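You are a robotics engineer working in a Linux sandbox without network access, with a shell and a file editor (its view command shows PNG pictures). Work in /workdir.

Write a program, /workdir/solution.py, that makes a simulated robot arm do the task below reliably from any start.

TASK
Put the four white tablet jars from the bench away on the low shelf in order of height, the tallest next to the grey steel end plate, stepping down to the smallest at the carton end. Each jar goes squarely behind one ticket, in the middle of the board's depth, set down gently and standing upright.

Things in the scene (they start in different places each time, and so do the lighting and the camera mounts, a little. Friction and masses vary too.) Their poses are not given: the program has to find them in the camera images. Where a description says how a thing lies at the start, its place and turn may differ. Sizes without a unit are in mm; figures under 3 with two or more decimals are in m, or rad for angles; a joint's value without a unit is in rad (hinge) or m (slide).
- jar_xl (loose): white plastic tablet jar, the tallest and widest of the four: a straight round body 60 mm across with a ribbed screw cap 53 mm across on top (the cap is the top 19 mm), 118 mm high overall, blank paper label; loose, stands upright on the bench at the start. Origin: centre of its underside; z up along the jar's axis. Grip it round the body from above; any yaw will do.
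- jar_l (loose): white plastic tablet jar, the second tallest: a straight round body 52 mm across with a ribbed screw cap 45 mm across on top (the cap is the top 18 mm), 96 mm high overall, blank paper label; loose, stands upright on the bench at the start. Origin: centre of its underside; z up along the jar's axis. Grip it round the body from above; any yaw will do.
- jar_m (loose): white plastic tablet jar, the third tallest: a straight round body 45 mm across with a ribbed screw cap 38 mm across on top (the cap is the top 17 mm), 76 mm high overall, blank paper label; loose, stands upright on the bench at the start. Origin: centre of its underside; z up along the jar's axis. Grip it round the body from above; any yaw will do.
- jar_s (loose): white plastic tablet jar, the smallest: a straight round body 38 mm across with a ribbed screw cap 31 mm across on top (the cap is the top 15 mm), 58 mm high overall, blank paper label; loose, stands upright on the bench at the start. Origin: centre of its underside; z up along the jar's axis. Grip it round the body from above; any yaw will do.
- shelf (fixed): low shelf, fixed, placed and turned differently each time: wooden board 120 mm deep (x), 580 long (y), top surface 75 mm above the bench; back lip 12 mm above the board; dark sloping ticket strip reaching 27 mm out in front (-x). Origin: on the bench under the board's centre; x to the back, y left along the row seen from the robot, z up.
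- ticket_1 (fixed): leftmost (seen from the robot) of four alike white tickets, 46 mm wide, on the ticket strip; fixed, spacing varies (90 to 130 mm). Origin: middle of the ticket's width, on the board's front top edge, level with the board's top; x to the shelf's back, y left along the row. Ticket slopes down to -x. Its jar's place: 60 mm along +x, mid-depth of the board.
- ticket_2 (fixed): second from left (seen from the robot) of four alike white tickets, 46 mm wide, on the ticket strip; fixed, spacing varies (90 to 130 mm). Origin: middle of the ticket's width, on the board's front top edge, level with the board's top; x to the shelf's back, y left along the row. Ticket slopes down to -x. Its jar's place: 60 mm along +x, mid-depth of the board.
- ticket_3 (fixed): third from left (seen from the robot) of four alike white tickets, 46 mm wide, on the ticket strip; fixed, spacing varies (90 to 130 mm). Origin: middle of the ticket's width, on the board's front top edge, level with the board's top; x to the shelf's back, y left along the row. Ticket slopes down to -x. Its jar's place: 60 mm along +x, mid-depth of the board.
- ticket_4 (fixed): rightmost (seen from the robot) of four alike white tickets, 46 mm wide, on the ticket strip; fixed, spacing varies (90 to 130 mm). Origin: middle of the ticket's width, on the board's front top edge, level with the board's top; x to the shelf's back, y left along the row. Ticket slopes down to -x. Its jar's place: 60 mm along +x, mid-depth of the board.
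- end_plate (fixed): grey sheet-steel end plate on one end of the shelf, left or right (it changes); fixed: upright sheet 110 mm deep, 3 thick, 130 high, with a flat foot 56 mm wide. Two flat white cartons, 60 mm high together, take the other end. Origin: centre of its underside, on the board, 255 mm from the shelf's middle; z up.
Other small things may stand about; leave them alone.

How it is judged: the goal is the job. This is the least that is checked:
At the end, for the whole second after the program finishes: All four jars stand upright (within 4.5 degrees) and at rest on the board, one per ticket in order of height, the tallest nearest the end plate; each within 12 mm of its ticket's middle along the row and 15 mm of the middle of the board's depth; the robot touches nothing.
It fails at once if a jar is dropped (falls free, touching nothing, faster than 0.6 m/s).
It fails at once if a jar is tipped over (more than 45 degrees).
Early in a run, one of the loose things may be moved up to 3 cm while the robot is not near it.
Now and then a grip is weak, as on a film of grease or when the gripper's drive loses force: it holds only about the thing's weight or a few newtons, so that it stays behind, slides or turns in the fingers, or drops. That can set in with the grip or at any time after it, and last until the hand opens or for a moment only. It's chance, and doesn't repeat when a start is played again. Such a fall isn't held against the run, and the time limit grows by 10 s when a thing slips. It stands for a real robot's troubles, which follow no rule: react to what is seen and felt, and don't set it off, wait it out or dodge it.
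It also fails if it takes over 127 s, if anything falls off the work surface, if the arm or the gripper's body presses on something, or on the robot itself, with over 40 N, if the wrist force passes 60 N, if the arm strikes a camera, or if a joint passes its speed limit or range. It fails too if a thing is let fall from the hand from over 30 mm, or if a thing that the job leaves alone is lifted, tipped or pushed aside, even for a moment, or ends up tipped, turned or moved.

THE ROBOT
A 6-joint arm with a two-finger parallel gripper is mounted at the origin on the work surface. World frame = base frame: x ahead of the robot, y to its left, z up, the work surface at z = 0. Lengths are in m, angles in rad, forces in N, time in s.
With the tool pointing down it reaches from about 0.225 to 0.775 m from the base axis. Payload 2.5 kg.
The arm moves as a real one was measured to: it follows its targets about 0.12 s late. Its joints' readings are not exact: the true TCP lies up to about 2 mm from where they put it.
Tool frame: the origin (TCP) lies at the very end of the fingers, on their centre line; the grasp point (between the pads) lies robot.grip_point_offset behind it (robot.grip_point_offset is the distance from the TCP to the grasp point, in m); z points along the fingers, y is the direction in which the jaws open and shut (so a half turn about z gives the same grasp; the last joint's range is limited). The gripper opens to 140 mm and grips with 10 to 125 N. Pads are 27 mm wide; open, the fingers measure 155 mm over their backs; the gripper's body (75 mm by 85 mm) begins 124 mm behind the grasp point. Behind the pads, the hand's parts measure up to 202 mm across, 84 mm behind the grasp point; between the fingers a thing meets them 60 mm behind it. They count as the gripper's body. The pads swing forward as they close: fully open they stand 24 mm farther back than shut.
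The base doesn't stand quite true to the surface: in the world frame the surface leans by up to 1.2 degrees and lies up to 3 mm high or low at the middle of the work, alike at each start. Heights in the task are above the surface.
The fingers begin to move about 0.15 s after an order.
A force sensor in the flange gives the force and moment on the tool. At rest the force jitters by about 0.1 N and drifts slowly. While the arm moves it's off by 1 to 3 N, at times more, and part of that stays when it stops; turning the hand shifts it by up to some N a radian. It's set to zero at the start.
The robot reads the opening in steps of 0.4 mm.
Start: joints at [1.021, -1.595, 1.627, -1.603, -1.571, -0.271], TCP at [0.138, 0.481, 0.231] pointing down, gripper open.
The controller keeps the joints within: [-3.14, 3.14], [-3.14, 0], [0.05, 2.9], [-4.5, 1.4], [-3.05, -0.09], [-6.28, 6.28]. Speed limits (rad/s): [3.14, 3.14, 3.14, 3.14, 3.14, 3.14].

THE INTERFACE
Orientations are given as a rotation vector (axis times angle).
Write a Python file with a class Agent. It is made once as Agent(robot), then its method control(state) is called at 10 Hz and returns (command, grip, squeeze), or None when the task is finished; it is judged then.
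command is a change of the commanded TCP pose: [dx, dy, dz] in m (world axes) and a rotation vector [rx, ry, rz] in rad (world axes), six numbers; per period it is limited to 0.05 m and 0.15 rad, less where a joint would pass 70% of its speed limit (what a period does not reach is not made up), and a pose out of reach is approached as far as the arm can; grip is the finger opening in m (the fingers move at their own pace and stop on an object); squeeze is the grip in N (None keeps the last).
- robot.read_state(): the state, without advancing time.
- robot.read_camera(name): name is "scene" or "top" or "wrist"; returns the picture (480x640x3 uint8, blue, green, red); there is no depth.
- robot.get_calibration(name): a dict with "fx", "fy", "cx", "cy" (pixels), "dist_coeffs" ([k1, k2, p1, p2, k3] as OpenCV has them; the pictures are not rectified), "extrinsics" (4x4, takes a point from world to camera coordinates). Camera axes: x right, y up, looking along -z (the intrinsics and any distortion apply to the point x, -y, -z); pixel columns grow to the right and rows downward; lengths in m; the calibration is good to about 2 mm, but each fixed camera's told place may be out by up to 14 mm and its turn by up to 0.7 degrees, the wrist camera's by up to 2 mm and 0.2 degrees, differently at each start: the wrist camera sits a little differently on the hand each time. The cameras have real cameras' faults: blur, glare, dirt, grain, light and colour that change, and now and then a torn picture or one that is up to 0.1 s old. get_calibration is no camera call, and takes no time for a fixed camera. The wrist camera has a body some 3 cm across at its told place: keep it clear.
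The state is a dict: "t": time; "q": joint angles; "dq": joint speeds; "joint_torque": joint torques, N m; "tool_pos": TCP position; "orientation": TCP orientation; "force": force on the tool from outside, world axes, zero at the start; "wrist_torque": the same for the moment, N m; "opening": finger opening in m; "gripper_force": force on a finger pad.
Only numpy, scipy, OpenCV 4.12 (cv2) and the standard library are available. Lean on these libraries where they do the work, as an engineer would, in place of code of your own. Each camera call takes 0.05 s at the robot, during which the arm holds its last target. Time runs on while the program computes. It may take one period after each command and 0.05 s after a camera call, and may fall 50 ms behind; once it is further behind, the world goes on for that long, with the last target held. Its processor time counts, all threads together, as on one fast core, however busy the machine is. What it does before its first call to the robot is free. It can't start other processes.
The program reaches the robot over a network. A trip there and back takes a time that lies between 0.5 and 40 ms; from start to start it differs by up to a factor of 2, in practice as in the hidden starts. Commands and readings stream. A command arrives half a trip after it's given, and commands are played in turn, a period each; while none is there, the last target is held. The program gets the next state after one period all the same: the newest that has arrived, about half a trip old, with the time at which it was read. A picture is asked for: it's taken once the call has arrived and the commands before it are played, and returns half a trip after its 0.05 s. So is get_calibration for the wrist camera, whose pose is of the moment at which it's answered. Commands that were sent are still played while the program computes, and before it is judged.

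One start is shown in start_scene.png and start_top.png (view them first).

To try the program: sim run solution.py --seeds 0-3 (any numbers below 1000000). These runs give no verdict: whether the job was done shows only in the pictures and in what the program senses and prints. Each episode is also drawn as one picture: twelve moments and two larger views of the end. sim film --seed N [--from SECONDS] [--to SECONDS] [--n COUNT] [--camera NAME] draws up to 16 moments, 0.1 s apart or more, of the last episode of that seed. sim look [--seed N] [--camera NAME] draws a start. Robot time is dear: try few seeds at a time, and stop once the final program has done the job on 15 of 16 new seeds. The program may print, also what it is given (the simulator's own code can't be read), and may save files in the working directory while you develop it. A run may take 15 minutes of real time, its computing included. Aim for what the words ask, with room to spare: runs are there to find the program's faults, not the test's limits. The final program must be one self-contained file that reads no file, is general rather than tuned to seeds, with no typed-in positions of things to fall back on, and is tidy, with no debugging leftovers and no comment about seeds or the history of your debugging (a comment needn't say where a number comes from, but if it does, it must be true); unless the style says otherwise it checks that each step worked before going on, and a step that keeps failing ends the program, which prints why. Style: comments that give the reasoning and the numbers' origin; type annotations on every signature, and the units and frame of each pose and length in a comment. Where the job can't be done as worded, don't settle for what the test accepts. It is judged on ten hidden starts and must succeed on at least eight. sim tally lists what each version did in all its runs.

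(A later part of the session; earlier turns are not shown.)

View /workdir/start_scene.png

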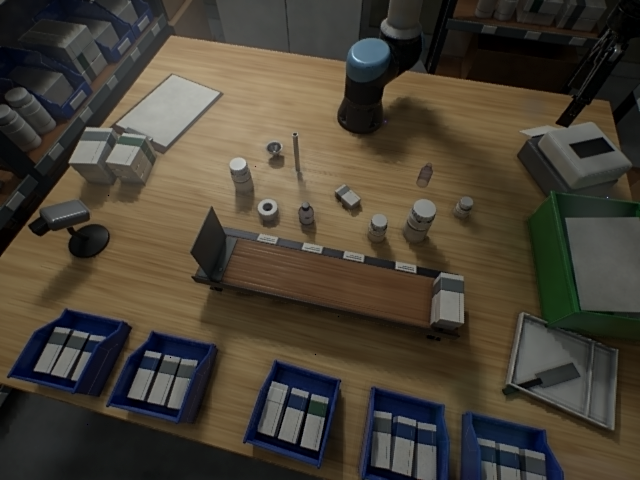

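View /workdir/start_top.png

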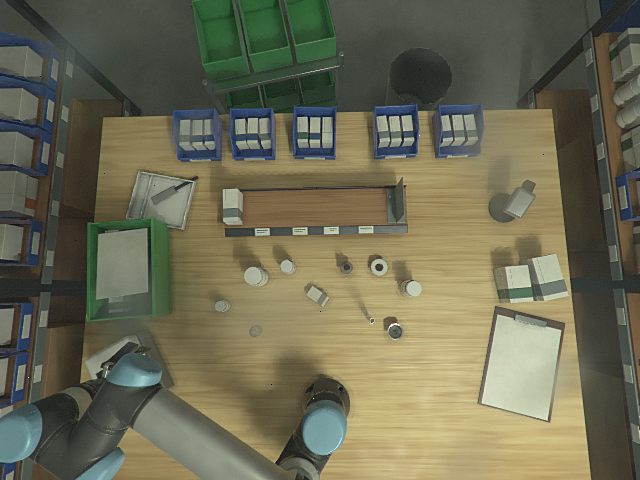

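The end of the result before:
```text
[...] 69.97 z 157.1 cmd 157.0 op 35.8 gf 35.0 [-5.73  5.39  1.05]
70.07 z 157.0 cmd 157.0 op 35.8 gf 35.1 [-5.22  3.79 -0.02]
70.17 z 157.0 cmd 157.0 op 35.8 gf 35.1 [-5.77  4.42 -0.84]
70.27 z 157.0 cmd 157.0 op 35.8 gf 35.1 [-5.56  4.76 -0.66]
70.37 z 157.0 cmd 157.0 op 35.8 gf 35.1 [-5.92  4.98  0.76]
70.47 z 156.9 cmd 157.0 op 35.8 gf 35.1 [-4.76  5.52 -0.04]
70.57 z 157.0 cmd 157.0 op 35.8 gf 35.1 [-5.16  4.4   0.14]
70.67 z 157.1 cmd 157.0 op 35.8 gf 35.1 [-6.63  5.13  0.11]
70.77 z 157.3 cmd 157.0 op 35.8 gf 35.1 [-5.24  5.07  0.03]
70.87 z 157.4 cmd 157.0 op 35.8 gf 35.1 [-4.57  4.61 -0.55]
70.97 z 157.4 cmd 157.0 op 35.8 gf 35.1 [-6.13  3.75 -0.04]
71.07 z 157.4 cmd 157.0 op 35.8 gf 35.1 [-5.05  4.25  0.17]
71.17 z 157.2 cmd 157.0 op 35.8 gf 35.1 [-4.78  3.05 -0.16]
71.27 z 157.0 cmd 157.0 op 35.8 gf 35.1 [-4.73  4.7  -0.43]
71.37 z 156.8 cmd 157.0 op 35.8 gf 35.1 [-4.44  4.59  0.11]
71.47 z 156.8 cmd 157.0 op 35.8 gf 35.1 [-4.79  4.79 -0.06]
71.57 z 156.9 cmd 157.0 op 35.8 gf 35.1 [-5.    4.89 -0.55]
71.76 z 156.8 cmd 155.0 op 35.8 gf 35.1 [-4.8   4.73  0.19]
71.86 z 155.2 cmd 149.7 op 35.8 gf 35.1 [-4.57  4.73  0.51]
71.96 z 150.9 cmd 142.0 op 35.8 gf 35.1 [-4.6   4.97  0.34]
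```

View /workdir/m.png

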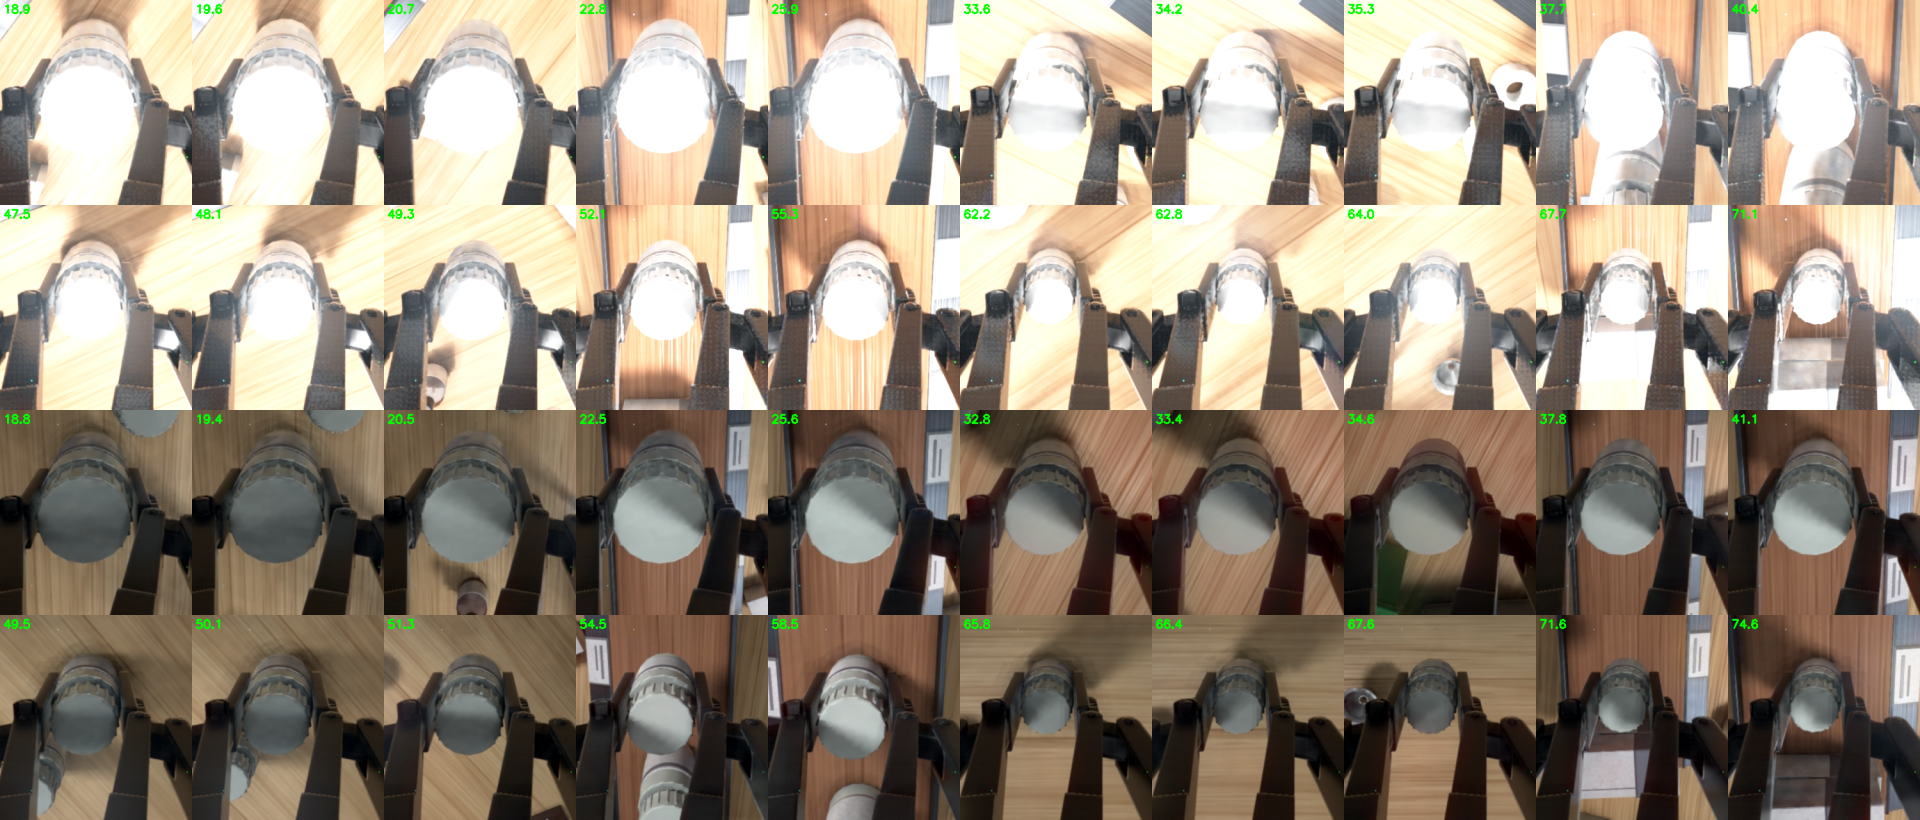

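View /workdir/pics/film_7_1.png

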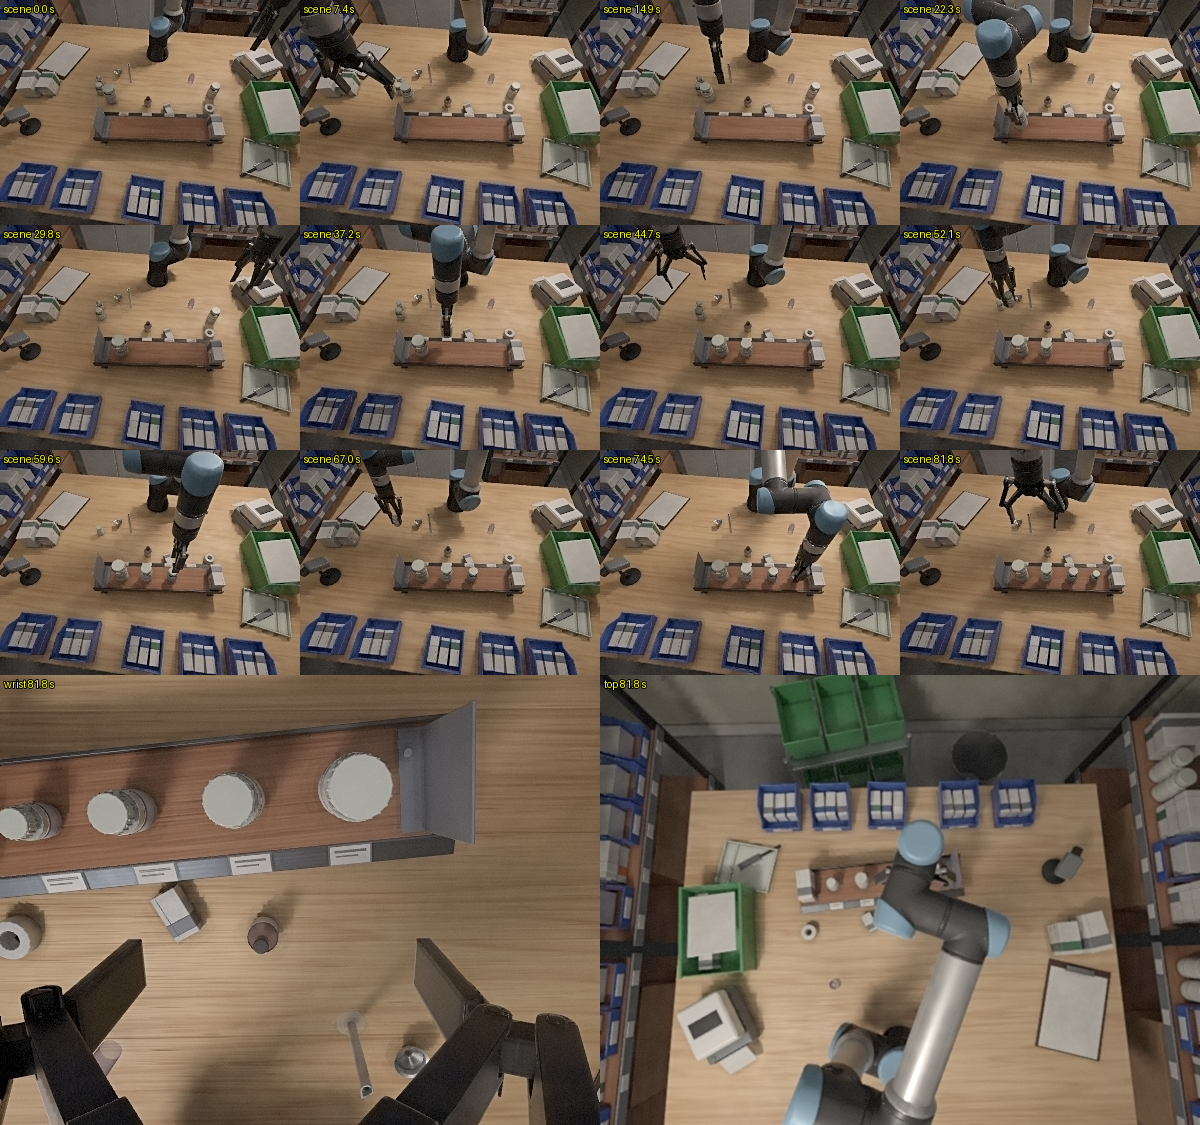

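```bash
cd /workdir; python3 - <<'E'
s=open('part_vision.py').read()
s=s.replace("STRIP_DROP = 0.015  # how far the strip's outer edge lies below the board; triangulated","STRIP_DROP = 0.008  # how far the tickets fall over that reach; from pictures and touch")
a=s.index("    # A cap's top is evenly white"); b=s.index("def cap_candidates")
s=s[:a]+'''    # A roll of tape has a white rim too, but its middle differs. A shadow across a cap
    # darkens the outer and the inner ring about alike.
    rings = centre + at_height(np.array([f * radius * RING for f in (0.2, 0.75)]), 0.0)
    inner, outer = np.array([view.sample("light", rings).mean(axis=1) for view in views]).T
    hole = np.nan_to_num(median_of_seen(np.abs(outer - inner)), nan=1.0)
    return Cap(centre, float(rim * np.clip(1.5 - hole / 0.16, 0.0, 1.0)))


'''+s[b:]
s=s.replace("less for an uneven top","less if the top has a hole")
s=s.replace('''        image = points @ self.projection[:, :3].T + self.projection[:, 3]
        where = [image[..., 1] / image[..., 2], image[..., 0] / image[..., 2]]
        return ndimage.map_coordinates(getattr(self, layer), where, order=1, cval=np.nan)
''','''        where = np.moveaxis(self.pixels(points), -1, 0)[::-1]
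        return ndimage.map_coordinates(getattr(self, layer), where, order=1, cval=np.nan)
''').replace('''    def sample(self''','''    def pixels(self, points: Array) -> Array:
        """Columns and rows (..., 2) at which world points (..., 3) in m appear."""
        image = points @ self.projection[:, :3].T + self.projection[:, 3]
        return image[..., :2] / image[..., 2:]

    def on_level(self, pixel: Array, z: float) -> Array:
        """World x, y (m) of what is seen at a column and row, if it is at world height z."""
        ray = np.linalg.solve(self.projection[:, :3], [*pixel, 1.0])
        return self.eye[:2] + ray[:2] * (z - self.eye[2]) / ray[2]

    def sample(self''')
open('part_vision.py','w').write(s)

s=open('part_shelf.py').read()
a=s.index("def fit_tickets"); b=s.index("def plate_evidence")
s=s[:a]+'''def ticket_edges(views: list[View], shelf: Shelf, ys: Array,
                 reach: float) -> tuple[Edges, Array, Array, Array]:
    """The side edges, within `reach` m, of tickets expected at shelf y `ys` (m). With each
    come its ticket's index, its side (+1 left, -1 right) and its expected world z (m)."""
    ticket, side = np.repeat(np.arange(len(ys)), 2), np.tile([-1.0, 1.0], len(ys))
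    probes = strip_points(shelf, ys[ticket] + side * TICKET_WIDTH / 2).reshape(-1, 3)
    ticket, side = np.tile(ticket, 3), np.tile(side, 3)
    edges = find_edges(views, "light", probes, side[:, None] * planar(shelf.yaw)[:, 1], reach)
    return edges, ticket[edges.probe], side[edges.probe], probes[edges.probe, 2]


def fit_tickets(views: list[View], shelf: Shelf, ys: Array) -> Array:
    """Shelf y (m) of the tickets' middles, from their side edges. The edges' parallax
    also gives the board's height and slope, which are set in `shelf`."""
    for reach in (0.009, 0.004):
        edges, ticket, side, z = ticket_edges(views, shelf, ys, reach)
        if len(set(ticket)) < 4:
            raise StepFailed("a ticket's edges are not to be seen")

        def misses(p: Array) -> Array:
            seen_y = shelf.to_local(edges.on_level(z + p[4] + p[5] * ys[ticket]))[:, 1]
            half_width = TICKET_WIDTH / 2 + p[6]  # blur makes light things look wider
            return seen_y - ys[ticket] - p[ticket] - side * half_width

        change = robust_fit(misses, np.zeros(7)).x
        ys = ys + change[:4]
        shelf.top += change[4]
        shelf.slope += change[5]
    return ys


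def ticket_shift(view: View, shelf: Shelf) -> float:
    """How far left (m) of their surveyed places the tickets appear in this view; 0 if no
    ticket is seen whole, as the fingers may hide them."""
    ys = np.array(shelf.tickets)
    edges, ticket, side, z = ticket_edges([view], shelf, ys, 0.009)
    offsets = shelf.to_local(edges.on_level(z))[:, 1] - ys[ticket] - side * TICKET_WIDTH / 2
    shifts = []
    for index in set(ticket):
        own = ticket == index
        if own.sum() >= 5 and np.ptp(offsets[own]) < 0.004:  # five of six probes, in accord
            shifts.append(np.mean([np.median(offsets[own & (side == s)]) for s in (-1, 1)]))
    print('shifts', np.array(shifts) * 1000)  # DEBUG
    return float(np.median(shifts)) if shifts else 0.0


'''+s[b:]
open('part_shelf.py','w').write(s)

s=open('part_map.py').read()
s=s.replace('''

# --------------------------------------------------------------------------------------
# What is in the way''','''

def cap_in_hand(view: View, jar: Jar, gripped: Array) -> tuple[float, float] | None:
    """How a held jar has moved since its cap's centre was at `gripped` (hand frame, m):
    how far it may have slid down, and how far its cap seems displaced; both in m. None if
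    the cap isn't found.

    The camera looks past the cap aslant, so a slide shows as a shift along hand x, as a
    turn in the fingers does. The shift is put down to a slide, the safer reading.
    """
    best, seen = MIN_QUALITY, None
    for drop in np.arange(0.0, 0.06, 0.01):
        cap = fit_cap([view], jar, gripped - (0.0, 0.0, drop), False)
        if cap.quality > best + 0.05 * (seen is not None):
            best, seen = cap.quality, cap.centre
        if seen is not None and drop == 0.0 and np.linalg.norm(seen - gripped) < 0.0015:
            break
    print(f'    in hand q {best:.2f}', None if seen is None else (seen - gripped) * 1000)  # DEBUG
    if seen is None:
        return None
    (run, _, rise), (full_run, _, height) = view.eye - seen, view.eye - gripped
    return max(full_run * rise / run - height, 0.0), abs(full_run - run * height / rise)


def silhouettes(view: View, caps: dict[Jar, Array]) -> Array:
    """Mask of the pixels taken up by standing jars (cap centres: world, m), amply."""
    mask = np.zeros(view.light.shape, np.uint8)
    for jar, cap in caps.items():
        rims = np.concatenate([cap + at_height((jar.body / 2 + 0.007) * RING, z)
                               for z in (0.0, -jar.height)])
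        cv2.fillConvexPoly(mask, cv2.convexHull(view.pixels(rims).astype(np.int32)), 1)
    return mask > 0


def new_things(before: View, caps_before: dict[Jar, Array], now: View,
               caps_now: dict[Jar, Array]) -> list[Array]:
    """Middles (pixels) of the largest things that two views from one pose differ in,
    apart from the jars known to stand there (cap centres: world, m)."""
    old = ((before.thing > 0.5) & ~silhouettes(before, caps_before)).astype(np.uint8)
    new = (now.thing > 0.5) & (cv2.dilate(old, np.ones((5, 5))) == 0) & ~silhouettes(now, caps_now)
    # 15 px is half the width of the smallest jar as seen from the survey's height.
    new = cv2.morphologyEx(new.astype(np.uint8), cv2.MORPH_OPEN, np.ones((15, 15)))
    _, _, stats, middles = cv2.connectedComponentsWithStats(new)
    return list(middles[1:][np.argsort(-stats[1:, cv2.CC_STAT_AREA])[:2]])


# --------------------------------------------------------------------------------------
# What is in the way''')
open('part_map.py','w').write(s)

s=open('part_agent.py').read()
s=s.replace('''        eye = np.linalg.inv(robot.get_calibration("wrist")["extrinsics"])[:3, 3]
        self.eye_offset = tool.inv().apply(eye - self.pose[:3])  # camera in the tool frame, m
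''','''        # The hand frame moves with the tool, and is the world frame at pose 0. In it a
        # held jar stays put, so it can be watched without waiting for the arm to rest.
        hand = np.eye(4)
        hand[:3, :3] = (tool * attitude(np.zeros(5)).inv()).as_matrix()
        hand[:3, 3] = self.state["tool_pos"]
        self.hand_camera = dict(robot.get_calibration("wrist"))
        self.hand_camera["extrinsics"] = self.hand_camera["extrinsics"] @ hand
        self.eye = np.linalg.inv(self.hand_camera["extrinsics"])[:3, 3]  # hand frame, m
''')
s=s.replace('''        offset = attitude(pose_at(np.zeros(3), yaw)).apply(self.eye_offset)
        return pose_at([*(xy - offset[:2]), z], yaw)''','''        return pose_at([*(xy - planar(yaw) @ self.eye[:2]), z], yaw)''')
s=s.replace('''        """One wrist picture with something in the hand."""
        return View(self.robot.read_camera("wrist"), self.robot.get_calibration("wrist"), False)
''','''        """A picture of what is in the hand, with the hand frame in place of the world."""
        return View(self.robot.read_camera("wrist"), self.hand_camera, False)

    def look_past_load(self) -> View:
        """A picture of the surroundings, with the arm at rest and the hand not open."""
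        return View(self.robot.read_camera("wrist"), self.robot.get_calibration("wrist"), False)
''')
s=s.replace('''    def touch_down(self, lowest: float) -> Step:
        """Creep down until the load meets something, at most to the world height `lowest`
        (m); returns whether it did. At 6 mm/s the arm's lag adds about 1 mm."""''','''    def touch_down(self, lowest: float, speed: float) -> Step:
        """Creep down at `speed` (m/s) until the load meets something, at most to the world
        height `lowest` (m); returns whether it did."""''').replace("0.006 * PERIOD","speed * PERIOD")
s=s.replace('''    def settle(self)''','''    def holds(self, jar: Jar) -> bool:
        """Whether the fingers are on something as wide as the jar's body or cap."""
        return jar.cap - 0.006 < self.state["opening"] < jar.body + 0.004

    def grips_firmly(self, jar: Jar) -> bool:
        """Whether the fingers press on the jar's body about as hard as they were told to."""
        return (abs(self.state["opening"] - jar.body) < 0.004
                and self.state["gripper_force"] > 0.6 * SQUEEZE)

    def settle(self)''')
s=s[:s.index("class Agent:")]+'''class Agent:
    """Surveys the bench, puts the jars away tallest first, and checks the result."""

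    def __init__(self, robot: Any) -> None:
        self.arm = Arm(robot)
        # All of these are set by the survey.
        self.shelf = Shelf(np.zeros(2), 0.0)
        self.bench = np.zeros(3)  # its plane: world z = bench @ (x, y, 1), m
        self.caps: dict[Jar, Array] = {}  # cap centres (world, m) of the jars that stand
        self.clutter = np.zeros((0, 3))  # obstacles other than shelf and jars
        self.first_views: list[View] = []  # with first_caps, what a search compares with
        self.first_caps: dict[Jar, Array] = {}
        self.script = self.run()

    def control(self, state: dict[str, Any]) -> Command | None:
        """Advance the job by one period."""
        self.arm.state = state
        try:
            return next(self.script, None)
        except StepFailed as failure:
            self.report(f"giving up: {failure}")
            return None

    def report(self, text: str) -> None:
        """Print a line of the log."""
        print(f"{self.arm.state['t']:5.1f} s  {text}")

    def run(self) -> Step:
        """The whole job."""
        yield from self.survey()
        to_do = list(JARS)
        for _ in range(3):
            for jar in to_do:
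                yield from self.put_away(jar)
            to_do = yield from self.inspect()
            if not to_do:
                self.report("done")
                return
        raise StepFailed(f"{to_do[0].name} keeps ending up out of place")

    # ---- What is known about the scene ----

    def ground(self, xy: Array) -> float:
        """World z (m) of what a jar at world x, y (m) rests on: the board or the bench."""
        return float(self.bench @ (*xy, 1.0) + BOARD_HEIGHT * self.shelf.covers(xy, -0.015))

    def standing_at(self, jar: Jar, xy: Array) -> Array:
        """The cap's centre (world, m) if the jar stands at world x, y (m)."""
        return np.array([*xy, self.ground(xy) + jar.height])

    def other_caps(self, jar: Jar) -> dict[Jar, Array]:
        """The cap centres (world, m) of all standing jars but this one."""
        return {other: cap for other, cap in self.caps.items() if other != jar}

    def obstacles(self, jar: Jar) -> Array:
        """All that is known to be in the way when this jar is handled."""
        return np.concatenate([self.clutter, shelf_obstacles(self.shelf)]
                              + [jar_obstacles(j, c) for j, c in self.other_caps(jar).items()])

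    def slot(self, jar: Jar, x: float = 0.0) -> Array:
        """World x, y (m) of the jar's place, or of the point at shelf depth x (m) in line."""
        return self.shelf.to_world((x, self.shelf.tickets[JARS.index(jar)]))[:2]

    def misplacement(self, jar: Jar) -> Array:
        """How far the jar stands from its place: shelf x and y, m."""
        return (self.caps[jar][:2] - self.slot(jar)) @ planar(self.shelf.yaw)

    def in_place(self, jar: Jar) -> bool:
        """Whether the jar was last seen or put close enough to its place."""
        return jar in self.caps and bool(np.all(np.abs(self.misplacement(jar)) < PLACE_TOLERANCE))

    def shelf_yaw(self, near: float) -> float:
        """Of the two yaws with the jaws across the row, the nearer to `near` (rad). That
        way the fingers open away from the neighbours and the end plate."""
        return self.shelf.yaw + np.copysign(np.pi / 2, near - self.shelf.yaw)

    # ---- Looking ----

    def look_from_above(self, xy: Array) -> Step:
        """The view from the survey's height over world x, y (m)."""
        return (yield from self.arm.look(self.arm.camera_over(np.asarray(xy), SURVEY_HEIGHT, 0.0)))

    def survey(self) -> Step:
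        """Find the shelf, the jars, the bench's plane and the clutter."""
        views = []
        for attempt in range(2):  # if need be, once more from places in between
            for x, y in SURVEY[::-1] if attempt else SURVEY:
                views.append((yield from self.look_from_above((x - 0.03 * attempt, y * 0.8 ** attempt))))
            shelf = rough_shelf(views)
            for y in (0.06, -0.06):  # from here an end is seen aslant, yet is in the picture
                views.append((yield from self.look_from_above(shelf.to_world((0.03, y))[:2])))
            try:
                self.shelf = measure_shelf(views, shelf)
                break
            except StepFailed as failure:
                if attempt:
                    raise
                self.report(f"looking again: {failure}")
        caps = find_jars(views, self.shelf)

        # One plane under the jars and the tickets is better than each one's own height.
        feet = np.array([cap - (0.0, 0.0, jar.height) for jar, cap in caps.items()]
                        + [self.shelf.to_world((-BOARD_HALF_DEPTH, y), -BOARD_HEIGHT)
                           for y in self.shelf.tickets])
        middle = feet.mean(axis=0)
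        lean = np.linalg.lstsq((feet - middle)[:, :2], (feet - middle)[:, 2], rcond=0.1)[0]
        self.bench = np.array([*lean, middle[2] - lean @ middle[:2]])
        print(self.shelf.centre, self.shelf.yaw, self.shelf.top, self.shelf.slope, np.array(self.shelf.tickets), 'bench', self.bench)  # DEBUG
        self.shelf.top = self.ground(self.shelf.centre)
        self.shelf.slope = float(lean @ planar(self.shelf.yaw)[:, 1])
        self.caps = {jar: self.standing_at(jar, cap[:2]) for jar, cap in caps.items()}

        clutter = clutter_heights(views)
        known = self.shelf.covers(clutter[:, :2], 0.012)
        for jar, cap in caps.items():
            known |= np.linalg.norm(clutter[:, :2] - cap[:2], axis=1) < jar.body / 2 + 0.012
        self.clutter = clutter[~known]
        self.first_views, self.first_caps = views, dict(self.caps)
        self.report(f"found {len(caps)} jars and the shelf, its end plate on the "
                    + ("left" if self.shelf.plate_side > 0 else "right"))

    def locate(self, jar: Jar) -> Step:
        """Measure a standing jar afresh, since it may have been moved; from straight above,
        where its height doesn't matter and all round it is in sight. Returns the view, or
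        None if the jar isn't there."""
        arm = self.arm
        yaw, _ = self.choose_yaw(jar, None)
        misses = 0
        for _ in range(3):
            expected = self.caps[jar]
            view = yield from arm.look(arm.camera_over(expected[:2], TRAVEL_HEIGHT, yaw))
            cap = cap_near(view, jar, expected)
            print('locate', jar.name, (cap.centre - expected) * 1000, round(cap.quality, 2))  # DEBUG
            if cap.quality > MIN_QUALITY:
                self.caps[jar] = cap.centre
                if np.linalg.norm(cap.centre - expected) < 0.012:
                    return view
            elif misses:
                break
            else:
                misses += 1
                yaw -= np.copysign(0.5, yaw)  # glare or dirt lies elsewhere in a turned view
        del self.caps[jar]
        return None

    def search(self, jar: Jar) -> Step:
        """Find a lost jar: repeat the survey's views, nearest first, and look closely at
        whatever is new in them."""
        arm, start = self.arm, self.arm.pose[:2]
        for before in sorted(self.first_views,
                             key=lambda v: np.linalg.norm(v.eye[:2] - (0.08, 0.0) - start)):
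            now = yield from self.look_from_above(before.eye[:2])
            for pixel in new_things(before, self.first_caps, now, self.other_caps(jar)):
                xy = now.on_level(pixel, BOARD_HEIGHT + jar.body / 2)
                if not self.shelf.covers(xy, -0.015):
                    xy = now.on_level(pixel, jar.body / 2)
                print('new thing', xy)  # DEBUG
                view = yield from arm.look(arm.camera_over(xy, TRAVEL_HEIGHT, 0.0))
                cap = cap_near(view, jar, self.standing_at(jar, xy))
                if cap.quality > MIN_QUALITY + 0.1:
                    self.caps[jar] = self.standing_at(jar, cap.centre[:2])
                    return
        raise StepFailed(f"{jar.name} is nowhere to be found")

    def inspect(self) -> Step:
        """Measure the jars against their places; returns those that need more work. The
        camera is turned as in the survey, so its errors are the same as for the tickets."""
        wrong = []
        for pair in (JARS[2:], JARS[:2]):
            view = yield from self.look_from_above(np.mean([self.slot(j) for j in pair], axis=0))
            for jar in pair:
                cap = cap_near(view, jar, self.standing_at(jar, self.slot(jar)))
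                if cap.quality <= MIN_QUALITY:
                    self.report(f"{jar.name} is not seen standing in its place")
                    wrong.append(jar)
                    continue
                self.caps[jar] = cap.centre
                depth, along = self.misplacement(jar) * 1000
                self.report(f"{jar.name} stands {along:+.1f} mm along the row and "
                            f"{depth:+.1f} mm in depth from its place")
                if not self.in_place(jar):
                    wrong.append(jar)
        return wrong

    # ---- Handling ----

    def choose_yaw(self, jar: Jar, view: View | None) -> tuple[float, float]:
        """The yaw (rad) with the most room for the hand, and that room (m). A view from
        above the jar, if there is one, counts as much as the survey."""
        cap = self.caps[jar]
        tcp, opening = cap - (0.0, 0.0, grip_depth(jar)), jar.body + 2 * FINGER_GAP
        known = self.obstacles(jar)
        known = known[np.linalg.norm(known[:, :2] - cap[:2], axis=1) < 0.12]
        fresh = known if view is None else outlines_near(view, jar, cap, self.shelf)
        yaws = self.shelf.yaw + np.radians(np.arange(-110.0, 111.0, 5.0))
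        rooms = np.array([[hand_clearance(points, tcp, yaw, opening) for yaw in yaws]
                          for points in (known, fresh)])
        turning = np.array([abs(yaw - self.arm.pose[3]) + abs(self.shelf_yaw(yaw) - yaw)
                            for yaw in yaws])
        # Room beyond 18 mm gains nothing; a radian of turning costs as much as 1.5 mm of it.
        best = np.argmax(np.minimum(rooms, 0.018).sum(axis=0) - 0.0015 * turning)
        print('rooms', rooms[:, best] * 1000, round(np.degrees(yaws[best])))  # DEBUG
        return float(yaws[best]), float(rooms[0, best])

    def put_away(self, jar: Jar) -> Step:
        """Bring one jar to its place, starting afresh after each mishap."""
        for _ in range(ATTEMPTS):
            if jar not in self.caps:
                yield from self.search(jar)
            view = yield from self.locate(jar)
            if view is None:
                self.report(f"{jar.name} is not where it was")
                continue
            if self.in_place(jar):
                return
            gripped = yield from self.pick(jar, view)
            if gripped is not None and (yield from self.deliver(jar, gripped)):
                self.report(f"{jar.name} set down")
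                return
        raise StepFailed(f"{jar.name} is not in its place after {ATTEMPTS} attempts")

    def slide(self, jar: Jar, gripped: Array) -> float:
        """How far (m) the held jar may hang below where it was gripped; 0 if it hasn't
        moved. A second picture has to confirm any change, as one may be torn."""
        for _ in range(2):
            moved = cap_in_hand(self.arm.glance(), jar, gripped)
            if moved is not None and moved[1] < 0.002:
                return 0.0
        on_cap = self.arm.state["opening"] < jar.body - 0.004
        if moved is None:  # then only the opening tells
            return grip_depth(jar) if on_cap else 0.0
        return max(moved[0], 0.001, on_cap * (grip_depth(jar) - jar.cap_height))

    def let_go(self, jar: Jar) -> Step:
        """Open a little and leave straight up."""
        yield from self.arm.set_fingers(jar.body + 2 * FINGER_GAP)
        yield from self.arm.move_to_height(max(TRAVEL_HEIGHT, self.arm.pose[2]))

    def set_down(self, jar: Jar, slid: float) -> Step:
        """Lower the held jar, which may have `slid` (m), until it stands. Returns False if
        something was in the way."""
        arm = self.arm
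        seated = self.ground(arm.pose[:2]) + jar.height - grip_depth(jar)  # TCP, world z, m
        # Heights are good to about 3 mm, so the last 5 mm are done by touch.
        free = yield from arm.descend(min(seated + 1.3 * slid + 0.005, arm.pose[2]), 0.1, 6.0)
        yield from arm.settle()
        # In a weak grip the jar gives way too easily to be felt, but 6 mm lower it must
        # be down. At 6 mm/s the arm's lag adds about 1 mm, which makes less than 10 N.
        touched = yield from arm.touch_down(seated - 0.006, 0.010 if slid > 0.005 else 0.006)
        print('touch', free, touched, round((arm.pose[2] - seated) * 1000, 1))  # DEBUG
        self.caps[jar] = self.standing_at(jar, arm.pose[:2])
        return free

    def pick(self, jar: Jar, view: View) -> Step:
        """Grip the jar and lift it a little. Returns its cap's centre in the hand frame (m),
        or None with the hand empty and clear of things."""
        arm, cap = self.arm, self.caps[jar]
        yaw, room = self.choose_yaw(jar, view)
        # In a tight spot it is better to brush the jar than what stands beside it.
        opening = jar.body + 2 * np.clip(FINGER_GAP + room - 0.005, 0.004, FINGER_GAP)
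        grip_z = cap[2] - grip_depth(jar)
        arm.grip = opening
        yield from arm.move(pose_at([*cap[:2], TRAVEL_HEIGHT], yaw))
        yield from arm.set_fingers(opening)
        yield from arm.move_to_height(min(max(cap[2] + 0.015, 0.13), TRAVEL_HEIGHT))
        for _ in range(3):
            yield from arm.wait(1)
            if not (yield from arm.descend(grip_z, 0.12, 6.0)):
                self.report(f"something is in the way of the fingers at {jar.name}")
                break
            yield from arm.wait(1)  # the fingers' own delay covers the rest of the arm's lag
            yield from arm.set_fingers(0.0)
            if not arm.holds(jar):
                self.report(f"the fingers closed to {arm.state['opening']:.3f} m, not on {jar.name}")
                break
            slid = 0.0
            if arm.grips_firmly(jar):
                gripped = np.array([0.0, 0.0, grip_depth(jar)])
                seen = fit_cap([arm.glance()], jar, gripped, False)
                gripped = seen.centre if seen.quality > MIN_QUALITY else gripped
                print('   gripped', gripped * 1000, round(seen.quality, 2))  # DEBUG
                # From 12 mm a jar that slips out comes to no harm.
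                yield from arm.move_to_height(grip_z + 0.012)
                yield from arm.wait(2)
                slid = self.slide(jar, gripped)
                if not slid and arm.grips_firmly(jar):
                    return gripped
                yield from self.set_down(jar, slid)
            self.report(f"weak grip on {jar.name} ({arm.state['gripper_force']:.0f} N, "
                        f"slid {slid * 1000:.0f} mm): gripping again")
            yield from arm.set_fingers(opening)
        yield from arm.set_fingers(opening)
        yield from arm.move_to_height(TRAVEL_HEIGHT)
        return None

    def carry(self, jar: Jar, goal: Array) -> Step:
        """Move the held jar to the pose `goal`; stop and return False if it is lost."""
        for pose in self.arm.path(goal, 0.35):
            if not self.arm.holds(jar):
                return False
            yield self.arm.command(pose)
        return self.arm.holds(jar)

    def deliver(self, jar: Jar, gripped: Array) -> Step:
        """Take the held jar to its place, in from the front so that it never passes over
        the others. Returns True if it went as planned; the hand ends empty either way."""
        arm = self.arm
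        start, hang = arm.pose[:2], jar.height - grip_depth(jar)  # hang: underside below TCP
        slot, front, yaw = self.slot(jar), self.slot(jar, -0.135), self.shelf_yaw(arm.pose[3])
        obstacles = self.obstacles(jar)
        # No higher than needed, in case it falls: the jar passes 25 mm over what is near
        # its way, and so do the hand's links, which reach out 75 mm from 45 mm above the TCP.
        z = max(self.ground(slot) + 0.030 + hang,
                highest_near(obstacles, start, front, jar.body / 2 + 0.02) + 0.025 + hang,
                highest_near(obstacles, start, front, 0.075) + 0.025 - 0.045)
        print('carry', round(z - hang, 3))  # DEBUG
        stops = [(start, arm.pose[3]), (front, yaw), (slot, yaw)]
        if np.linalg.norm(start - slot) < 0.03 and abs(yaw - arm.pose[3]) < 0.4:
            z, stops = arm.pose[2], stops[2:]  # only a correction

        slid = 0.0
        for index, (xy, turn) in enumerate(stops):
            if not (yield from self.carry(jar, pose_at([*xy, z + slid], turn))):
                self.report(f"{jar.name} slipped out of the fingers")
                del self.caps[jar]
                yield from arm.move_to_height(max(TRAVEL_HEIGHT, arm.pose[2]))
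                return False
            slid = self.slide(jar, gripped)
            if xy is start and (slid > 0.005 or not arm.grips_firmly(jar)):
                self.report(f"the grip on {jar.name} is giving way: putting it back")
                yield from self.set_down(jar, slid)
                yield from self.let_go(jar)
                return False
            if slid > 0.005 and index < len(stops) - 1:  # make up the clearance first
                yield from self.carry(jar, pose_at([*xy, z + slid], turn))

        # The camera's error along the pads put the jar off centre in the hand. Seen with
        # the hand turned as it is now, the tickets are off by the same, which cancels it.
        yield from arm.settle()
        shift = ticket_shift(arm.look_past_load(), self.shelf) * planar(self.shelf.yaw)[:, 1]
        yield from arm.move(arm.pose + (*shift, 0.0, 0.0, 0.0))
        free = yield from self.set_down(jar, slid)
        sound = free and not slid and arm.grips_firmly(jar)
        if not sound:
            self.report(f"{jar.name} was set down from a doubtful grip ({slid * 1000:.0f} mm slid)")
        yield from self.let_go(jar)
        return sound
'''
s=s.replace("ATTEMPTS = 4  # per jar","PLACE_TOLERANCE = (0.010, 0.008)  # m in depth and along the row: 2/3 of what is allowed\nATTEMPTS = 5  # per jar")
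open('part_agent.py','w').write(s)
E
cat > mk.sh <<'E'
cat part_head.py part_vision.py part_shelf.py part_map.py part_agent.py > full.py; cat full.py rec.py > dev.py; grep -v '# DEBUG' full.py > solution.py
E
touch part_head.py; sh mk.sh; sim run dev.py --seeds 2-5
```

```text
seed 2: ran (76.03 s, 0.73 s of it while the program computed)
  peaks (forces smoothed over 0.04 s; joint_speed as a share of its limit): {'wrist_N': 9.0, 'joint_speed': 0.46}
  printed:
    key 227651
    end 1 0.5855832 1.0 18
    end -1 0.02706647 0.1111111111111111 18
    jar_xl [ 0.4419  0.1038 -0.0001] 0.9846938775510204
    jar_l [ 0.4042 -0.2347 -0.0016] 0.9739583333333334
    jar_s [ 0.5597 -0.055  -0.0014] 0.966804979253112
    jar_m [0.4023 0.3768 0.0028] 0.6875
    [ 0.6782 -0.1198] -0.0765391919117454 0.07608009653980674 0.004840472951419791 [ 0.1758  0.0562 -0.0566 -0.1614] bench [ 0.008   0.0061 -0.0036]
     13.1 s  found 4 jars and the shelf, its end plate on the left
    rooms [-4.2073 -4.2073] -49
    locate jar_xl [1.1661 3.15   0.    ] 1.0
    rooms [-6.8386  4.0484] -89
       gripped [ 0.8462  0.6967 66.    ] 0.75
        in hand q 0.77 [0.0131 0.0435 0.    ]
    carry 0.205
        in hand q 0.81 [ 0.1209 -0.2476  0.    ]
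        in hand q 0.92 [-0.1874 -0.9347  0.    ]
        in hand q 0.96 [-0.1243 -0.8442  0.    ]
    shifts [2.]
    touch True True -2.2
     27.5 s  jar_xl set down
    rooms [6.6751 6.6751] -109
    locate jar_l [3.8427 3.8016 0.    ] 0.81
    rooms [ 5.1239 15.6701] -99
       gripped [ 0.5576  0.1462 66.    ] 1.0
        in hand q 1.00 [ 0.0453 -0.0192  0.    ]
    carry 0.145
        in hand q 0.90 [-0.0941 -0.157   0.    ]
        in hand q 1.00 [0.0387 0.0551 0.    ]
        in hand q 1.00 [-0.094  -0.2756  0.    ]
    shifts [1.8]
    touch True True -2.7
     40.3 s  jar_l set down
    rooms [inf inf] -94
    locate jar_m [3.2518 3.8515 0.    ] 0.85
    rooms [    inf 29.7595] -94
       gripped [ 1.0926  0.6484 64.    ] 0.81
        in hand q 0.81 [-0.0119 -0.0518  0.    ]
    carry 0.205
        in hand q 0.92 [-0.3615 -0.5592  0.    ]
        in hand q 0.96 [-0.5137 -0.3505  0.    ]
        in hand q 1.00 [-0.3848 -0.6619  0.    ]
    shifts [3.2 3.4]
    touch True True -3.0
     56.8 s  jar_m set down
    rooms [5.7526 5.7526] -4
    locate jar_s [1.5934 2.3692 0.    ] 0.6
    rooms [ 4.3451 -3.3703] -4
       gripped [-1.1773  1.7346 46.    ] 0.48
        in hand q 0.44 [0.7641 0.6593 0.    ]
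    carry 0.105
        in hand q 0.54 [0.7811 0.3934 0.    ]
        in hand q 0.73 [ 0.1851 -1.4181  0.    ]
        in hand q 0.83 [-0.0879 -1.5051  0.    ]
    shifts [-3.4]
    touch True True -0.6
     70.7 s  jar_s set down
     72.9 s  jar_m stands -0.2 mm along the row and -2.2 mm in depth from its place
     72.9 s  jar_s stands -2.3 mm along the row and -1.9 mm in depth from its place
    torn 74.3667 23
     74.4 s  jar_xl stands -0.9 mm along the row and -2.3 mm in depth from its place
     74.4 s  jar_l stands -1.1 mm along the row and -1.8 mm in depth from its place
     74.4 s  done
seed 3: ran (91.27 s, 0.68 s of it while the program computed)
  peaks (forces smoothed over 0.04 s; joint_speed as a share of its limit): {'wrist_N': 29.26, 'joint_speed': 0.36}
  printed:
    key 83334
    end 1 0.83087146 1.0 18
    end -1 0.00087213516 0.0 18
    jar_xl [0.3124 0.3369 0.0033] 0.9104477611940298
    jar_m [0.4328 0.2059 0.0019] 0.8819444444444444
    jar_l [ 0.496  -0.4275  0.0057] 0.9375
    jar_s [ 0.4884 -0.0586 -0.0004] 0.7750865051903114
    [ 0.6966 -0.1321] 0.020899916541852276 0.0722501206720088 0.012198819510610498 [ 0.1709  0.0667 -0.0489 -0.1553] bench [-0.0281 -0.0056  0.0147]
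     13.1 s  found 4 jars and the shelf, its end plate on the left
    rooms [16.9535 16.9535] -4
    locate jar_xl [-19.7855   1.5682   0.    ] 0.79
    locate jar_xl [-0.164   0.5331  0.    ] 0.96
    rooms [-3.0915 53.5424] -4
     20.6 s  weak grip on jar_xl (5 N, slid 0 mm): gripping again
       gripped [ 0.  0. 66.] 0.23
        in hand q 0.47 [ -3.5028  -0.1868 -10.    ]
    carry 0.121
        in hand q 0.34 [1.0498 0.9106 0.    ]
        in hand q 0.35 [  4.2451   2.1112 -50.    ]
        in hand q 0.38 [  4.1244   3.0106 -50.    ]
        in hand q 0.33 [  4.5486   0.751  -50.    ]
        in hand q 0.31 [0.745  0.6111 0.    ]
    shifts []
    touch True True 6.1
     31.2 s  jar_xl set down
    rooms [18.8342 18.8342] -99
    locate jar_l [ 2.382 -1.07   0.   ] 0.9
    rooms [18.1414     inf] -99
     36.7 s  weak grip on jar_l (2 N, slid 0 mm): gripping again
       gripped [ 4.1775  1.4143 66.    ] 0.6
        in hand q 0.60 [ 0.0191 -0.0086  0.    ]
    carry 0.101
        in hand q 0.58 [0.0994 0.0402 0.    ]
        in hand q 0.41 [  3.1743  -0.7953 -40.    ]
        in hand q 0.44 [  3.1329  -1.1239 -40.    ]
        in hand q 0.30 None
        in hand q 0.30 None
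    shifts []
    touch False True 9.4
     44.6 s  jar_l was set down from a doubtful grip (0 mm slid)
    rooms [42.6566 42.6566] -89
    locate jar_l [1.127  0.7912 0.    ] 0.54
    rooms [43.0153 43.0153] -89
    locate jar_m [2.3793 0.9596 0.    ] 0.65
    rooms [42.1056 53.6907] -89
       gripped [ 1.3663  1.0731 64.    ] 0.42
        in hand q 0.47 [0.0179 0.0268 0.    ]
    carry 0.101
        in hand q 0.41 [0.086  0.0235 0.    ]
        in hand q 0.40 [  2.454    0.0263 -40.    ]
        in hand q 0.42 [ -6.0615  -0.3082 -10.    ]
        in hand q 0.77 [-0.7187 -0.6475  0.    ]
    shifts [6.1]
    touch True True 2.5
     59.2 s  jar_m set down
    rooms [18.0994 18.0994] -99
    locate jar_s [5.1628 2.1144 0.    ] 0.54
    rooms [20.979  21.1465] -99
       gripped [ 0.  0. 46.] 0.0
        in hand q 0.65 [ -6.2309   0.3579 -20.    ]
        in hand q 0.65 [ -6.3306   0.3423 -20.    ]
    touch True True -0.4
     66.7 s  weak grip on jar_s (24 N, slid 6 mm): gripping again
       gripped [ 0.  0. 46.] 0.0
        in hand q 0.66 [ -6.0645   0.3903 -20.    ]
        in hand q 0.63 [ -6.2551   0.4443 -20.    ]
    touch True True 0.2
     70.2 s  weak grip on jar_s (32 N, slid 6 mm): gripping again
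       gripped [ 0.  0. 46.] 0.0
        in hand q 0.45 [ -1.3395   0.7311 -10.    ]
        in hand q 0.52 [ -4.9968   0.5051 -20.    ]
    touch True True 0.2
     73.8 s  weak grip on jar_s (32 N, slid 9 mm): gripping again
    rooms [20.979 20.979] -99
    locate jar_s [ 2.4164 -2.1369  0.    ] 0.48
    rooms [19.237  19.9984] -99
       gripped [ 0.  0. 46.] 0.18
        in hand q 0.65 [ -3.0923   0.7574 -10.    ]
    carry 0.102
        in hand q 0.62 [ -3.0724   0.869  -10.    ]
        in hand q 0.44 [ -3.6267   0.7118 -10.    ]
        in hand q 0.85 [ -3.5442   0.3289 -10.    ]
    shifts []
    touch True True 3.1
     85.9 s  jar_s set down
     88.2 s  jar_m stands +6.0 mm along the row and -0.9 mm in depth from its place
     88.2 s  jar_s stands -1.5 mm along the row and +0.0 mm in depth from its place
     89.7 s  jar_xl stands +1.0 mm along the row and -0.6 mm in depth from its place
     89.7 s  jar_l stands -2.1 mm along the row and -0.4 mm in depth from its place
     89.7 s  done
seed 4: stopped at 120.09 s: the program stopped with an error, or used up its computing time (120.09 s, 0.62 s of it while the program computed)
  peaks (forces smoothed over 0.04 s; joint_speed as a share of its limit): {'wrist_N': 19.17, 'joint_speed': 0.53}
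  printed:
    Traceback (most recent call last):
      File "/workdir/dev.py", line 1154, in control
        s.saved=1; _pk.dump(s.rec.ev,open(f'/workdir/data/r_{s.key}.pkl','wb'))
                   ~~~~~~~~^^^^^^^^^^^^^^^^^^^^^^^^^^^^^^^^^^^^^^^^^^^^^^^^^^^^
    OSError: [Errno 27] File too large
    key 16345
    torn 5.0083 122
    end 1 -0.053533792 0.0 18
    end -1 0.93735576 0.1111111111111111 18
    jar_m [ 0.4892 -0.4322 -0.0037] 0.8958333333333334
    jar_s [ 0.5006  0.0177 -0.002 ] 0.7892156862745098
    jar_xl [ 0.506  -0.2318 -0.0035] 0.7678571428571429
    jar_l [0.5184 0.3325 0.0025] 0.7430555555555556
    [0.6815 0.0722] -0.07696126317163132 0.07645480117854996 0.012325464163114697 [-0.1592 -0.0589  0.059   0.1595] bench [ 0.0162  0.0081 -0.0092]
     12.9 s  found 4 jars and the shelf, its end plate on the right
    rooms [20.0747 20.0747] 16
    locate jar_xl [-1.1159 -0.1643  0.    ] 0.94
    rooms [18.9557 32.6005] 16
       gripped [ 0.5669  0.4141 66.    ] 0.81
        in hand q 0.77 [-0.0074  0.2986  0.    ]
    carry 0.106
        in hand q 0.77 [0.068  0.3416 0.    ]
        in hand q 0.61 [0.321  0.8768 0.    ]
        in hand q 0.77 [0.3086 0.6762 0.    ]
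    shifts [-3.]
    touch True True -2.7
     26.1 s  jar_xl set down
    rooms [20.1955 20.1955] 21
    locate jar_l [-0.204  -0.2619  0.    ] 0.56
    rooms [19.957 30.244] 21
       gripped [ 0.9444  0.5352 66.    ] 0.56
        in hand q 0.58 [0.153  0.0931 0.    ]
    carry 0.107
        in hand q 0.77 [-0.0557 -0.0829  0.    ]
        in hand q 0.60 [0.4599 0.0212 0.    ]
        in hand q 0.73 [0.154  0.4403 0.    ]
    shifts [-3.]
    touch True True -2.2
     39.5 s  jar_l set down
    rooms [18.2072 18.2072] 86
    locate jar_m [-3.426  -2.6291  0.    ] 0.54
    rooms [16.5481     inf] 91
       gripped [ 0.  0. 64.] 0.0
        in hand q 0.48 [  3.4415   0.145  -40.    ]
        in hand q 0.46 [  3.3063  -0.3357 -40.    ]
    touch True True 0.2
     48.1 s  weak grip on jar_m (31 N, slid 48 mm): gripping again
       gripped [ 0.  0. 64.] 0.0
        in hand q 0.50 [  6.4232   0.1514 -30.    ]
        in hand q 0.48 [  6.4881   0.0477 -30.    ]
    touch True True 0.1
     51.7 s  weak grip on jar_m (31 N, slid 46 mm): gripping again
       gripped [ 0.  0. 64.] 0.0
        in hand q 0.45 [  6.2658  -0.005  -30.    ]
        in hand q 0.58 [  2.8333  -0.2388 -40.    ]
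    touch True True 0.1
     55.2 s  weak grip on jar_m (31 N, slid 47 mm): gripping again
    rooms [16.5481 16.5481] 91
    locate jar_m [-0.9323 -0.5726  0.    ] 0.44
    rooms [15.9851     inf] 91
       gripped [ 0.  0. 64.] 0.0
        in hand q 0.50 [  6.499    0.2258 -30.    ]
        in hand q 0.50 [  6.5604  -0.0812 -30.    ]
    touch True True 0.1
     63.9 s  weak grip on jar_m (31 N, slid 46 mm): gripping again
       gripped [ 0.  0. 64.] 0.0
        in hand q 0.49 [  6.3645  -0.1621 -30.    ]
        in hand q 0.56 [  2.9169   0.0733 -40.    ]
    touch True True 0.0
     67.4 s  weak grip on jar_m (31 N, slid 47 mm): gripping again
       gripped [ 0.  0. 64.] 0.0
        in hand q 0.56 [  2.6384  -0.4131 -40.    ]
        in hand q 0.56 [  2.7764  -0.0009 -40.    ]
    touch True True 0.0
     71.0 s  weak grip on jar_m (31 N, slid 47 mm): gripping again
    rooms [15.9851 15.9851] 91
    locate jar_m [-2.9168 -1.1935  0.    ] 0.5
    rooms [14.8217     inf] 91
       gripped [ 0.  0. 64.] 0.0
        in hand q 0.54 [  6.4008   2.2308 -30.    ]
        in hand q 0.60 [  6.6027   2.057  -30.    ]
    touch True True -0.3
     79.6 s  weak grip on jar_m (29 N, slid 46 mm): gripping again
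       gripped [ 0.  0. 64.] 0.0
        in hand q 0.58 [  6.8031   2.1031 -30.    ]
        in hand q 0.54 [ -0.2269   5.8751 -50.    ]
    touch True True 0.1
     83.1 s  weak grip on jar_m (31 N, slid 49 mm): gripping again
       gripped [ 0.  0. 64.] 0.0
        in hand q 0.44 [  3.2912   3.6886 -40.    ]
        in hand q 0.48 [ -0.1945   5.39   -50.    ]
    touch True True 0.1
     86.7 s  weak grip on jar_m (31 N, slid 50 mm): gripping again
    rooms [14.8217 14.8217] 91
    locate jar_m [-0.8279  0.3828  0.    ] 0.44
    rooms [15.213    inf] 91
       gripped [ 0.  0. 64.] 0.0
        in hand q 0.52 [  6.6129   0.3577 -30.    ]
        in hand q 0.48 [  6.559   -0.2031 -30.    ]
    touch True True 0.1
     95.3 s  weak grip on jar_m (31 N, slid 46 mm): gripping again
       gripped [ 0.  0. 64.] 0.0
        in hand q 0.54 [  6.2577   0.7068 -30.    ]
        in hand q 0.60 [  2.8778  -0.2681 -40.    ]
    touch True True 0.0
     98.9 s  weak grip on jar_m (31 N, slid 47 mm): gripping again
       gripped [ 0.  0. 64.] 0.0
        in hand q 0.58 [  2.6792  -0.0318 -40.    ]
        in hand q 0.54 [  2.7252  -0.2795 -40.    ]
    touch True True 0.0
    102.4 s  weak grip on jar_m (31 N, slid 47 mm): gripping again
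    rooms [15.213 15.213] 91
    locate jar_m [-2.6039 -1.327   0.    ] 0.48
    rooms [13.913    inf] 91
       gripped [ 0.  0. 64.] 0.0
        in hand q 0.62 [  6.6101   2.1348 -30.    ]
        in hand q 0.54 [  3.8056   0.5461 -40.    ]
    touch True True 0.1
    111.1 s  weak grip on jar_m (31 N, slid 50 mm): gripping again
       gripped [ 0.  0. 64.] 0.0
        in hand q 0.60 [  6.4763   1.9371 -30.    ]
        in hand q 0.58 [  6.3633   2.1202 -30.    ]
    touch True True 0.1
    114.6 s  weak grip on jar_m (31 N, slid 46 mm): gripping again
       gripped [ 0.  0. 64.] 0.0
        in hand q 0.50 [  4.4421   0.2285 -50.    ]
        in hand q 0.49 [  4.5919  -0.0274 -50.    ]
    touch True False -6.9
    118.6 s  weak grip on jar_m (2 N, slid 62 mm): gripping again
    120.1 s  giving up: jar_m is not in its place after 5 attempts
seed 5: ran (88.28 s, 0.64 s of it while the program computed)
  peaks (forces smoothed over 0.04 s; joint_speed as a share of its limit): {'wrist_N': 17.03, 'joint_speed': 0.29}
  printed:
    key 43994
    end 1 1.1070874 1.0 18
    end -1 0.08479023 0.0 18
    jar_m [0.3687 0.2527 0.0011] 0.9938271604938271
    jar_s [ 0.4711  0.1484 -0.0001] 0.9227799227799228
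    jar_xl [ 0.3496 -0.2877 -0.0037] 0.9722222222222222
    jar_l [ 0.4593 -0.1169 -0.0021] 0.83399209486166
    [0.6028 0.004 ] -0.037393837478347874 0.07360989325733588 0.004576389137541209 [ 0.1619  0.0448 -0.0619 -0.1588] bench [-0.0016  0.0077 -0.0005]
     12.6 s  found 4 jars and the shelf, its end plate on the left
    rooms [18.7571 18.7571] 3
    locate jar_xl [0.321  1.3499 0.    ] 0.94
    rooms [19.145  48.4195] 3
       gripped [ 0.  0. 66.] 0.0
        in hand q 0.30 None
        in hand q 0.31 [  0.8326  -0.7475 -30.    ]
    touch True True 0.2
     20.6 s  weak grip on jar_xl (32 N, slid 32 mm): gripping again
       gripped [ 0.  0. 66.] 0.0
        in hand q 0.34 [  0.9591  -0.6397 -30.    ]
        in hand q 0.30 [  0.95  -0.54 -30.  ]
    touch True True 0.2
     24.0 s  weak grip on jar_xl (32 N, slid 32 mm): gripping again
       gripped [ 0.  0. 66.] 0.0
        in hand q 0.31 [  0.9475  -0.7276 -30.    ]
        in hand q 0.31 [  0.8762  -0.6739 -30.    ]
    touch True True 0.2
     27.4 s  weak grip on jar_xl (32 N, slid 32 mm): gripping again
    rooms [19.145 19.145] 3
    locate jar_xl [0.1286 0.5283 0.    ] 0.9
    rooms [19.2998 48.4195] 3
       gripped [ 0.  0. 66.] 0.0
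        in hand q 0.32 [  0.9713  -0.7814 -30.    ]
        in hand q 0.33 [  0.8435  -0.5948 -30.    ]
    touch True True 0.2
     35.1 s  weak grip on jar_xl (32 N, slid 32 mm): gripping again
       gripped [ 0.  0. 66.] 0.0
        in hand q 0.33 [  0.9162  -0.6095 -30.    ]
        in hand q 0.35 [  0.8894  -0.5236 -30.    ]
    touch True True 0.2
     38.5 s  weak grip on jar_xl (32 N, slid 32 mm): gripping again
       gripped [ 0.  0. 66.] 0.0
        in hand q 0.33 [  0.6807   2.1263 -30.    ]
        in hand q 0.35 [  0.9316  -0.3607 -30.    ]
    touch True True 0.2
     42.0 s  weak grip on jar_xl (32 N, slid 32 mm): gripping again
    rooms [19.2998 19.2998] 3
    locate jar_xl [0.04   0.9005 0.    ] 0.9
    rooms [19.3847 48.3198] 3
       gripped [ 0.  0. 66.] 0.0
        in hand q 0.33 [  0.6512   2.076  -30.    ]
        in hand q 0.33 [  0.9528  -0.6604 -30.    ]
    touch True True 0.2
     49.7 s  weak grip on jar_xl (32 N, slid 32 mm): gripping again
       gripped [ 0.  0. 66.] 0.0
        in hand q 0.31 [  1.0529  -0.6785 -30.    ]
        in hand q 0.32 [  0.8583  -0.6635 -30.    ]
    touch True True 0.2
     53.1 s  weak grip on jar_xl (32 N, slid 32 mm): gripping again
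       gripped [ 0.  0. 66.] 0.0
        in hand q 0.32 [  1.0295  -0.7194 -30.    ]
        in hand q 0.31 [  0.77     1.9581 -30.    ]
    touch True True 0.2
     56.5 s  weak grip on jar_xl (32 N, slid 32 mm): gripping again
    rooms [19.3847 19.3847] 3
    locate jar_xl [0.2523 0.449  0.    ] 0.88
    rooms [19.6591 46.7211] 3
       gripped [ 0.  0. 66.] 0.0
        in hand q 0.31 [  0.9106  -0.6537 -30.    ]
        in hand q 0.33 [  0.7495  -0.676  -30.    ]
    touch True True 0.2
     64.3 s  weak grip on jar_xl (32 N, slid 32 mm): gripping again
       gripped [ 0.  0. 66.] 0.0
        in hand q 0.33 [  0.9866  -0.6068 -30.    ]
        in hand q 0.34 [  0.8235  -0.6865 -30.    ]
    touch True True 0.2
     67.7 s  weak grip on jar_xl (32 N, slid 32 mm): gripping again
       gripped [ 0.  0. 66.] 0.0
        in hand q 0.35 [  0.977   -0.7204 -30.    ]
        in hand q 0.33 [  0.9764  -0.8375 -30.    ]
    touch True True 0.2
     71.1 s  weak grip on jar_xl (32 N, slid 32 mm): gripping again
    rooms [19.6591 19.6591] 3
    locate jar_xl [0.058  0.6207 0.    ] 0.9
    rooms [19.7479 48.2201] 3
       gripped [ 0.  0. 66.] 0.0
        in hand q 0.30 None
        in hand q 0.33 [  0.8265  -0.8136 -30.    ]
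    touch True True 0.2
     78.9 s  weak grip on jar_xl (32 N, slid 32 mm): gripping again
       gripped [ 0.  0. 66.] 0.0
        in hand q 0.32 [  1.0075  -0.5586 -30.    ]
        in hand q 0.33 [  0.9742  -0.7523 -30.    ]
    touch True True 0.2
     82.3 s  weak grip on jar_xl (32 N, slid 32 mm): gripping again
       gripped [ 0.  0. 66.] 0.0
        in hand q 0.32 [  0.8961  -0.5927 -30.    ]
        in hand q 0.32 [  0.753   -0.5173 -30.    ]
    touch True True 0.2
     85.7 s  weak grip on jar_xl (32 N, slid 32 mm): gripping again
     87.0 s  giving up: jar_xl is not in its place after 5 attempts
seed 2 drawn, picture: /workdir/pics/film_11_2.png
seed 3 drawn, picture: /workdir/pics/film_11_3.png
seed 4 drawn, picture: /workdir/pics/film_11_4.png
seed 5 drawn, picture: /workdir/pics/film_11_5.png
4 run
```

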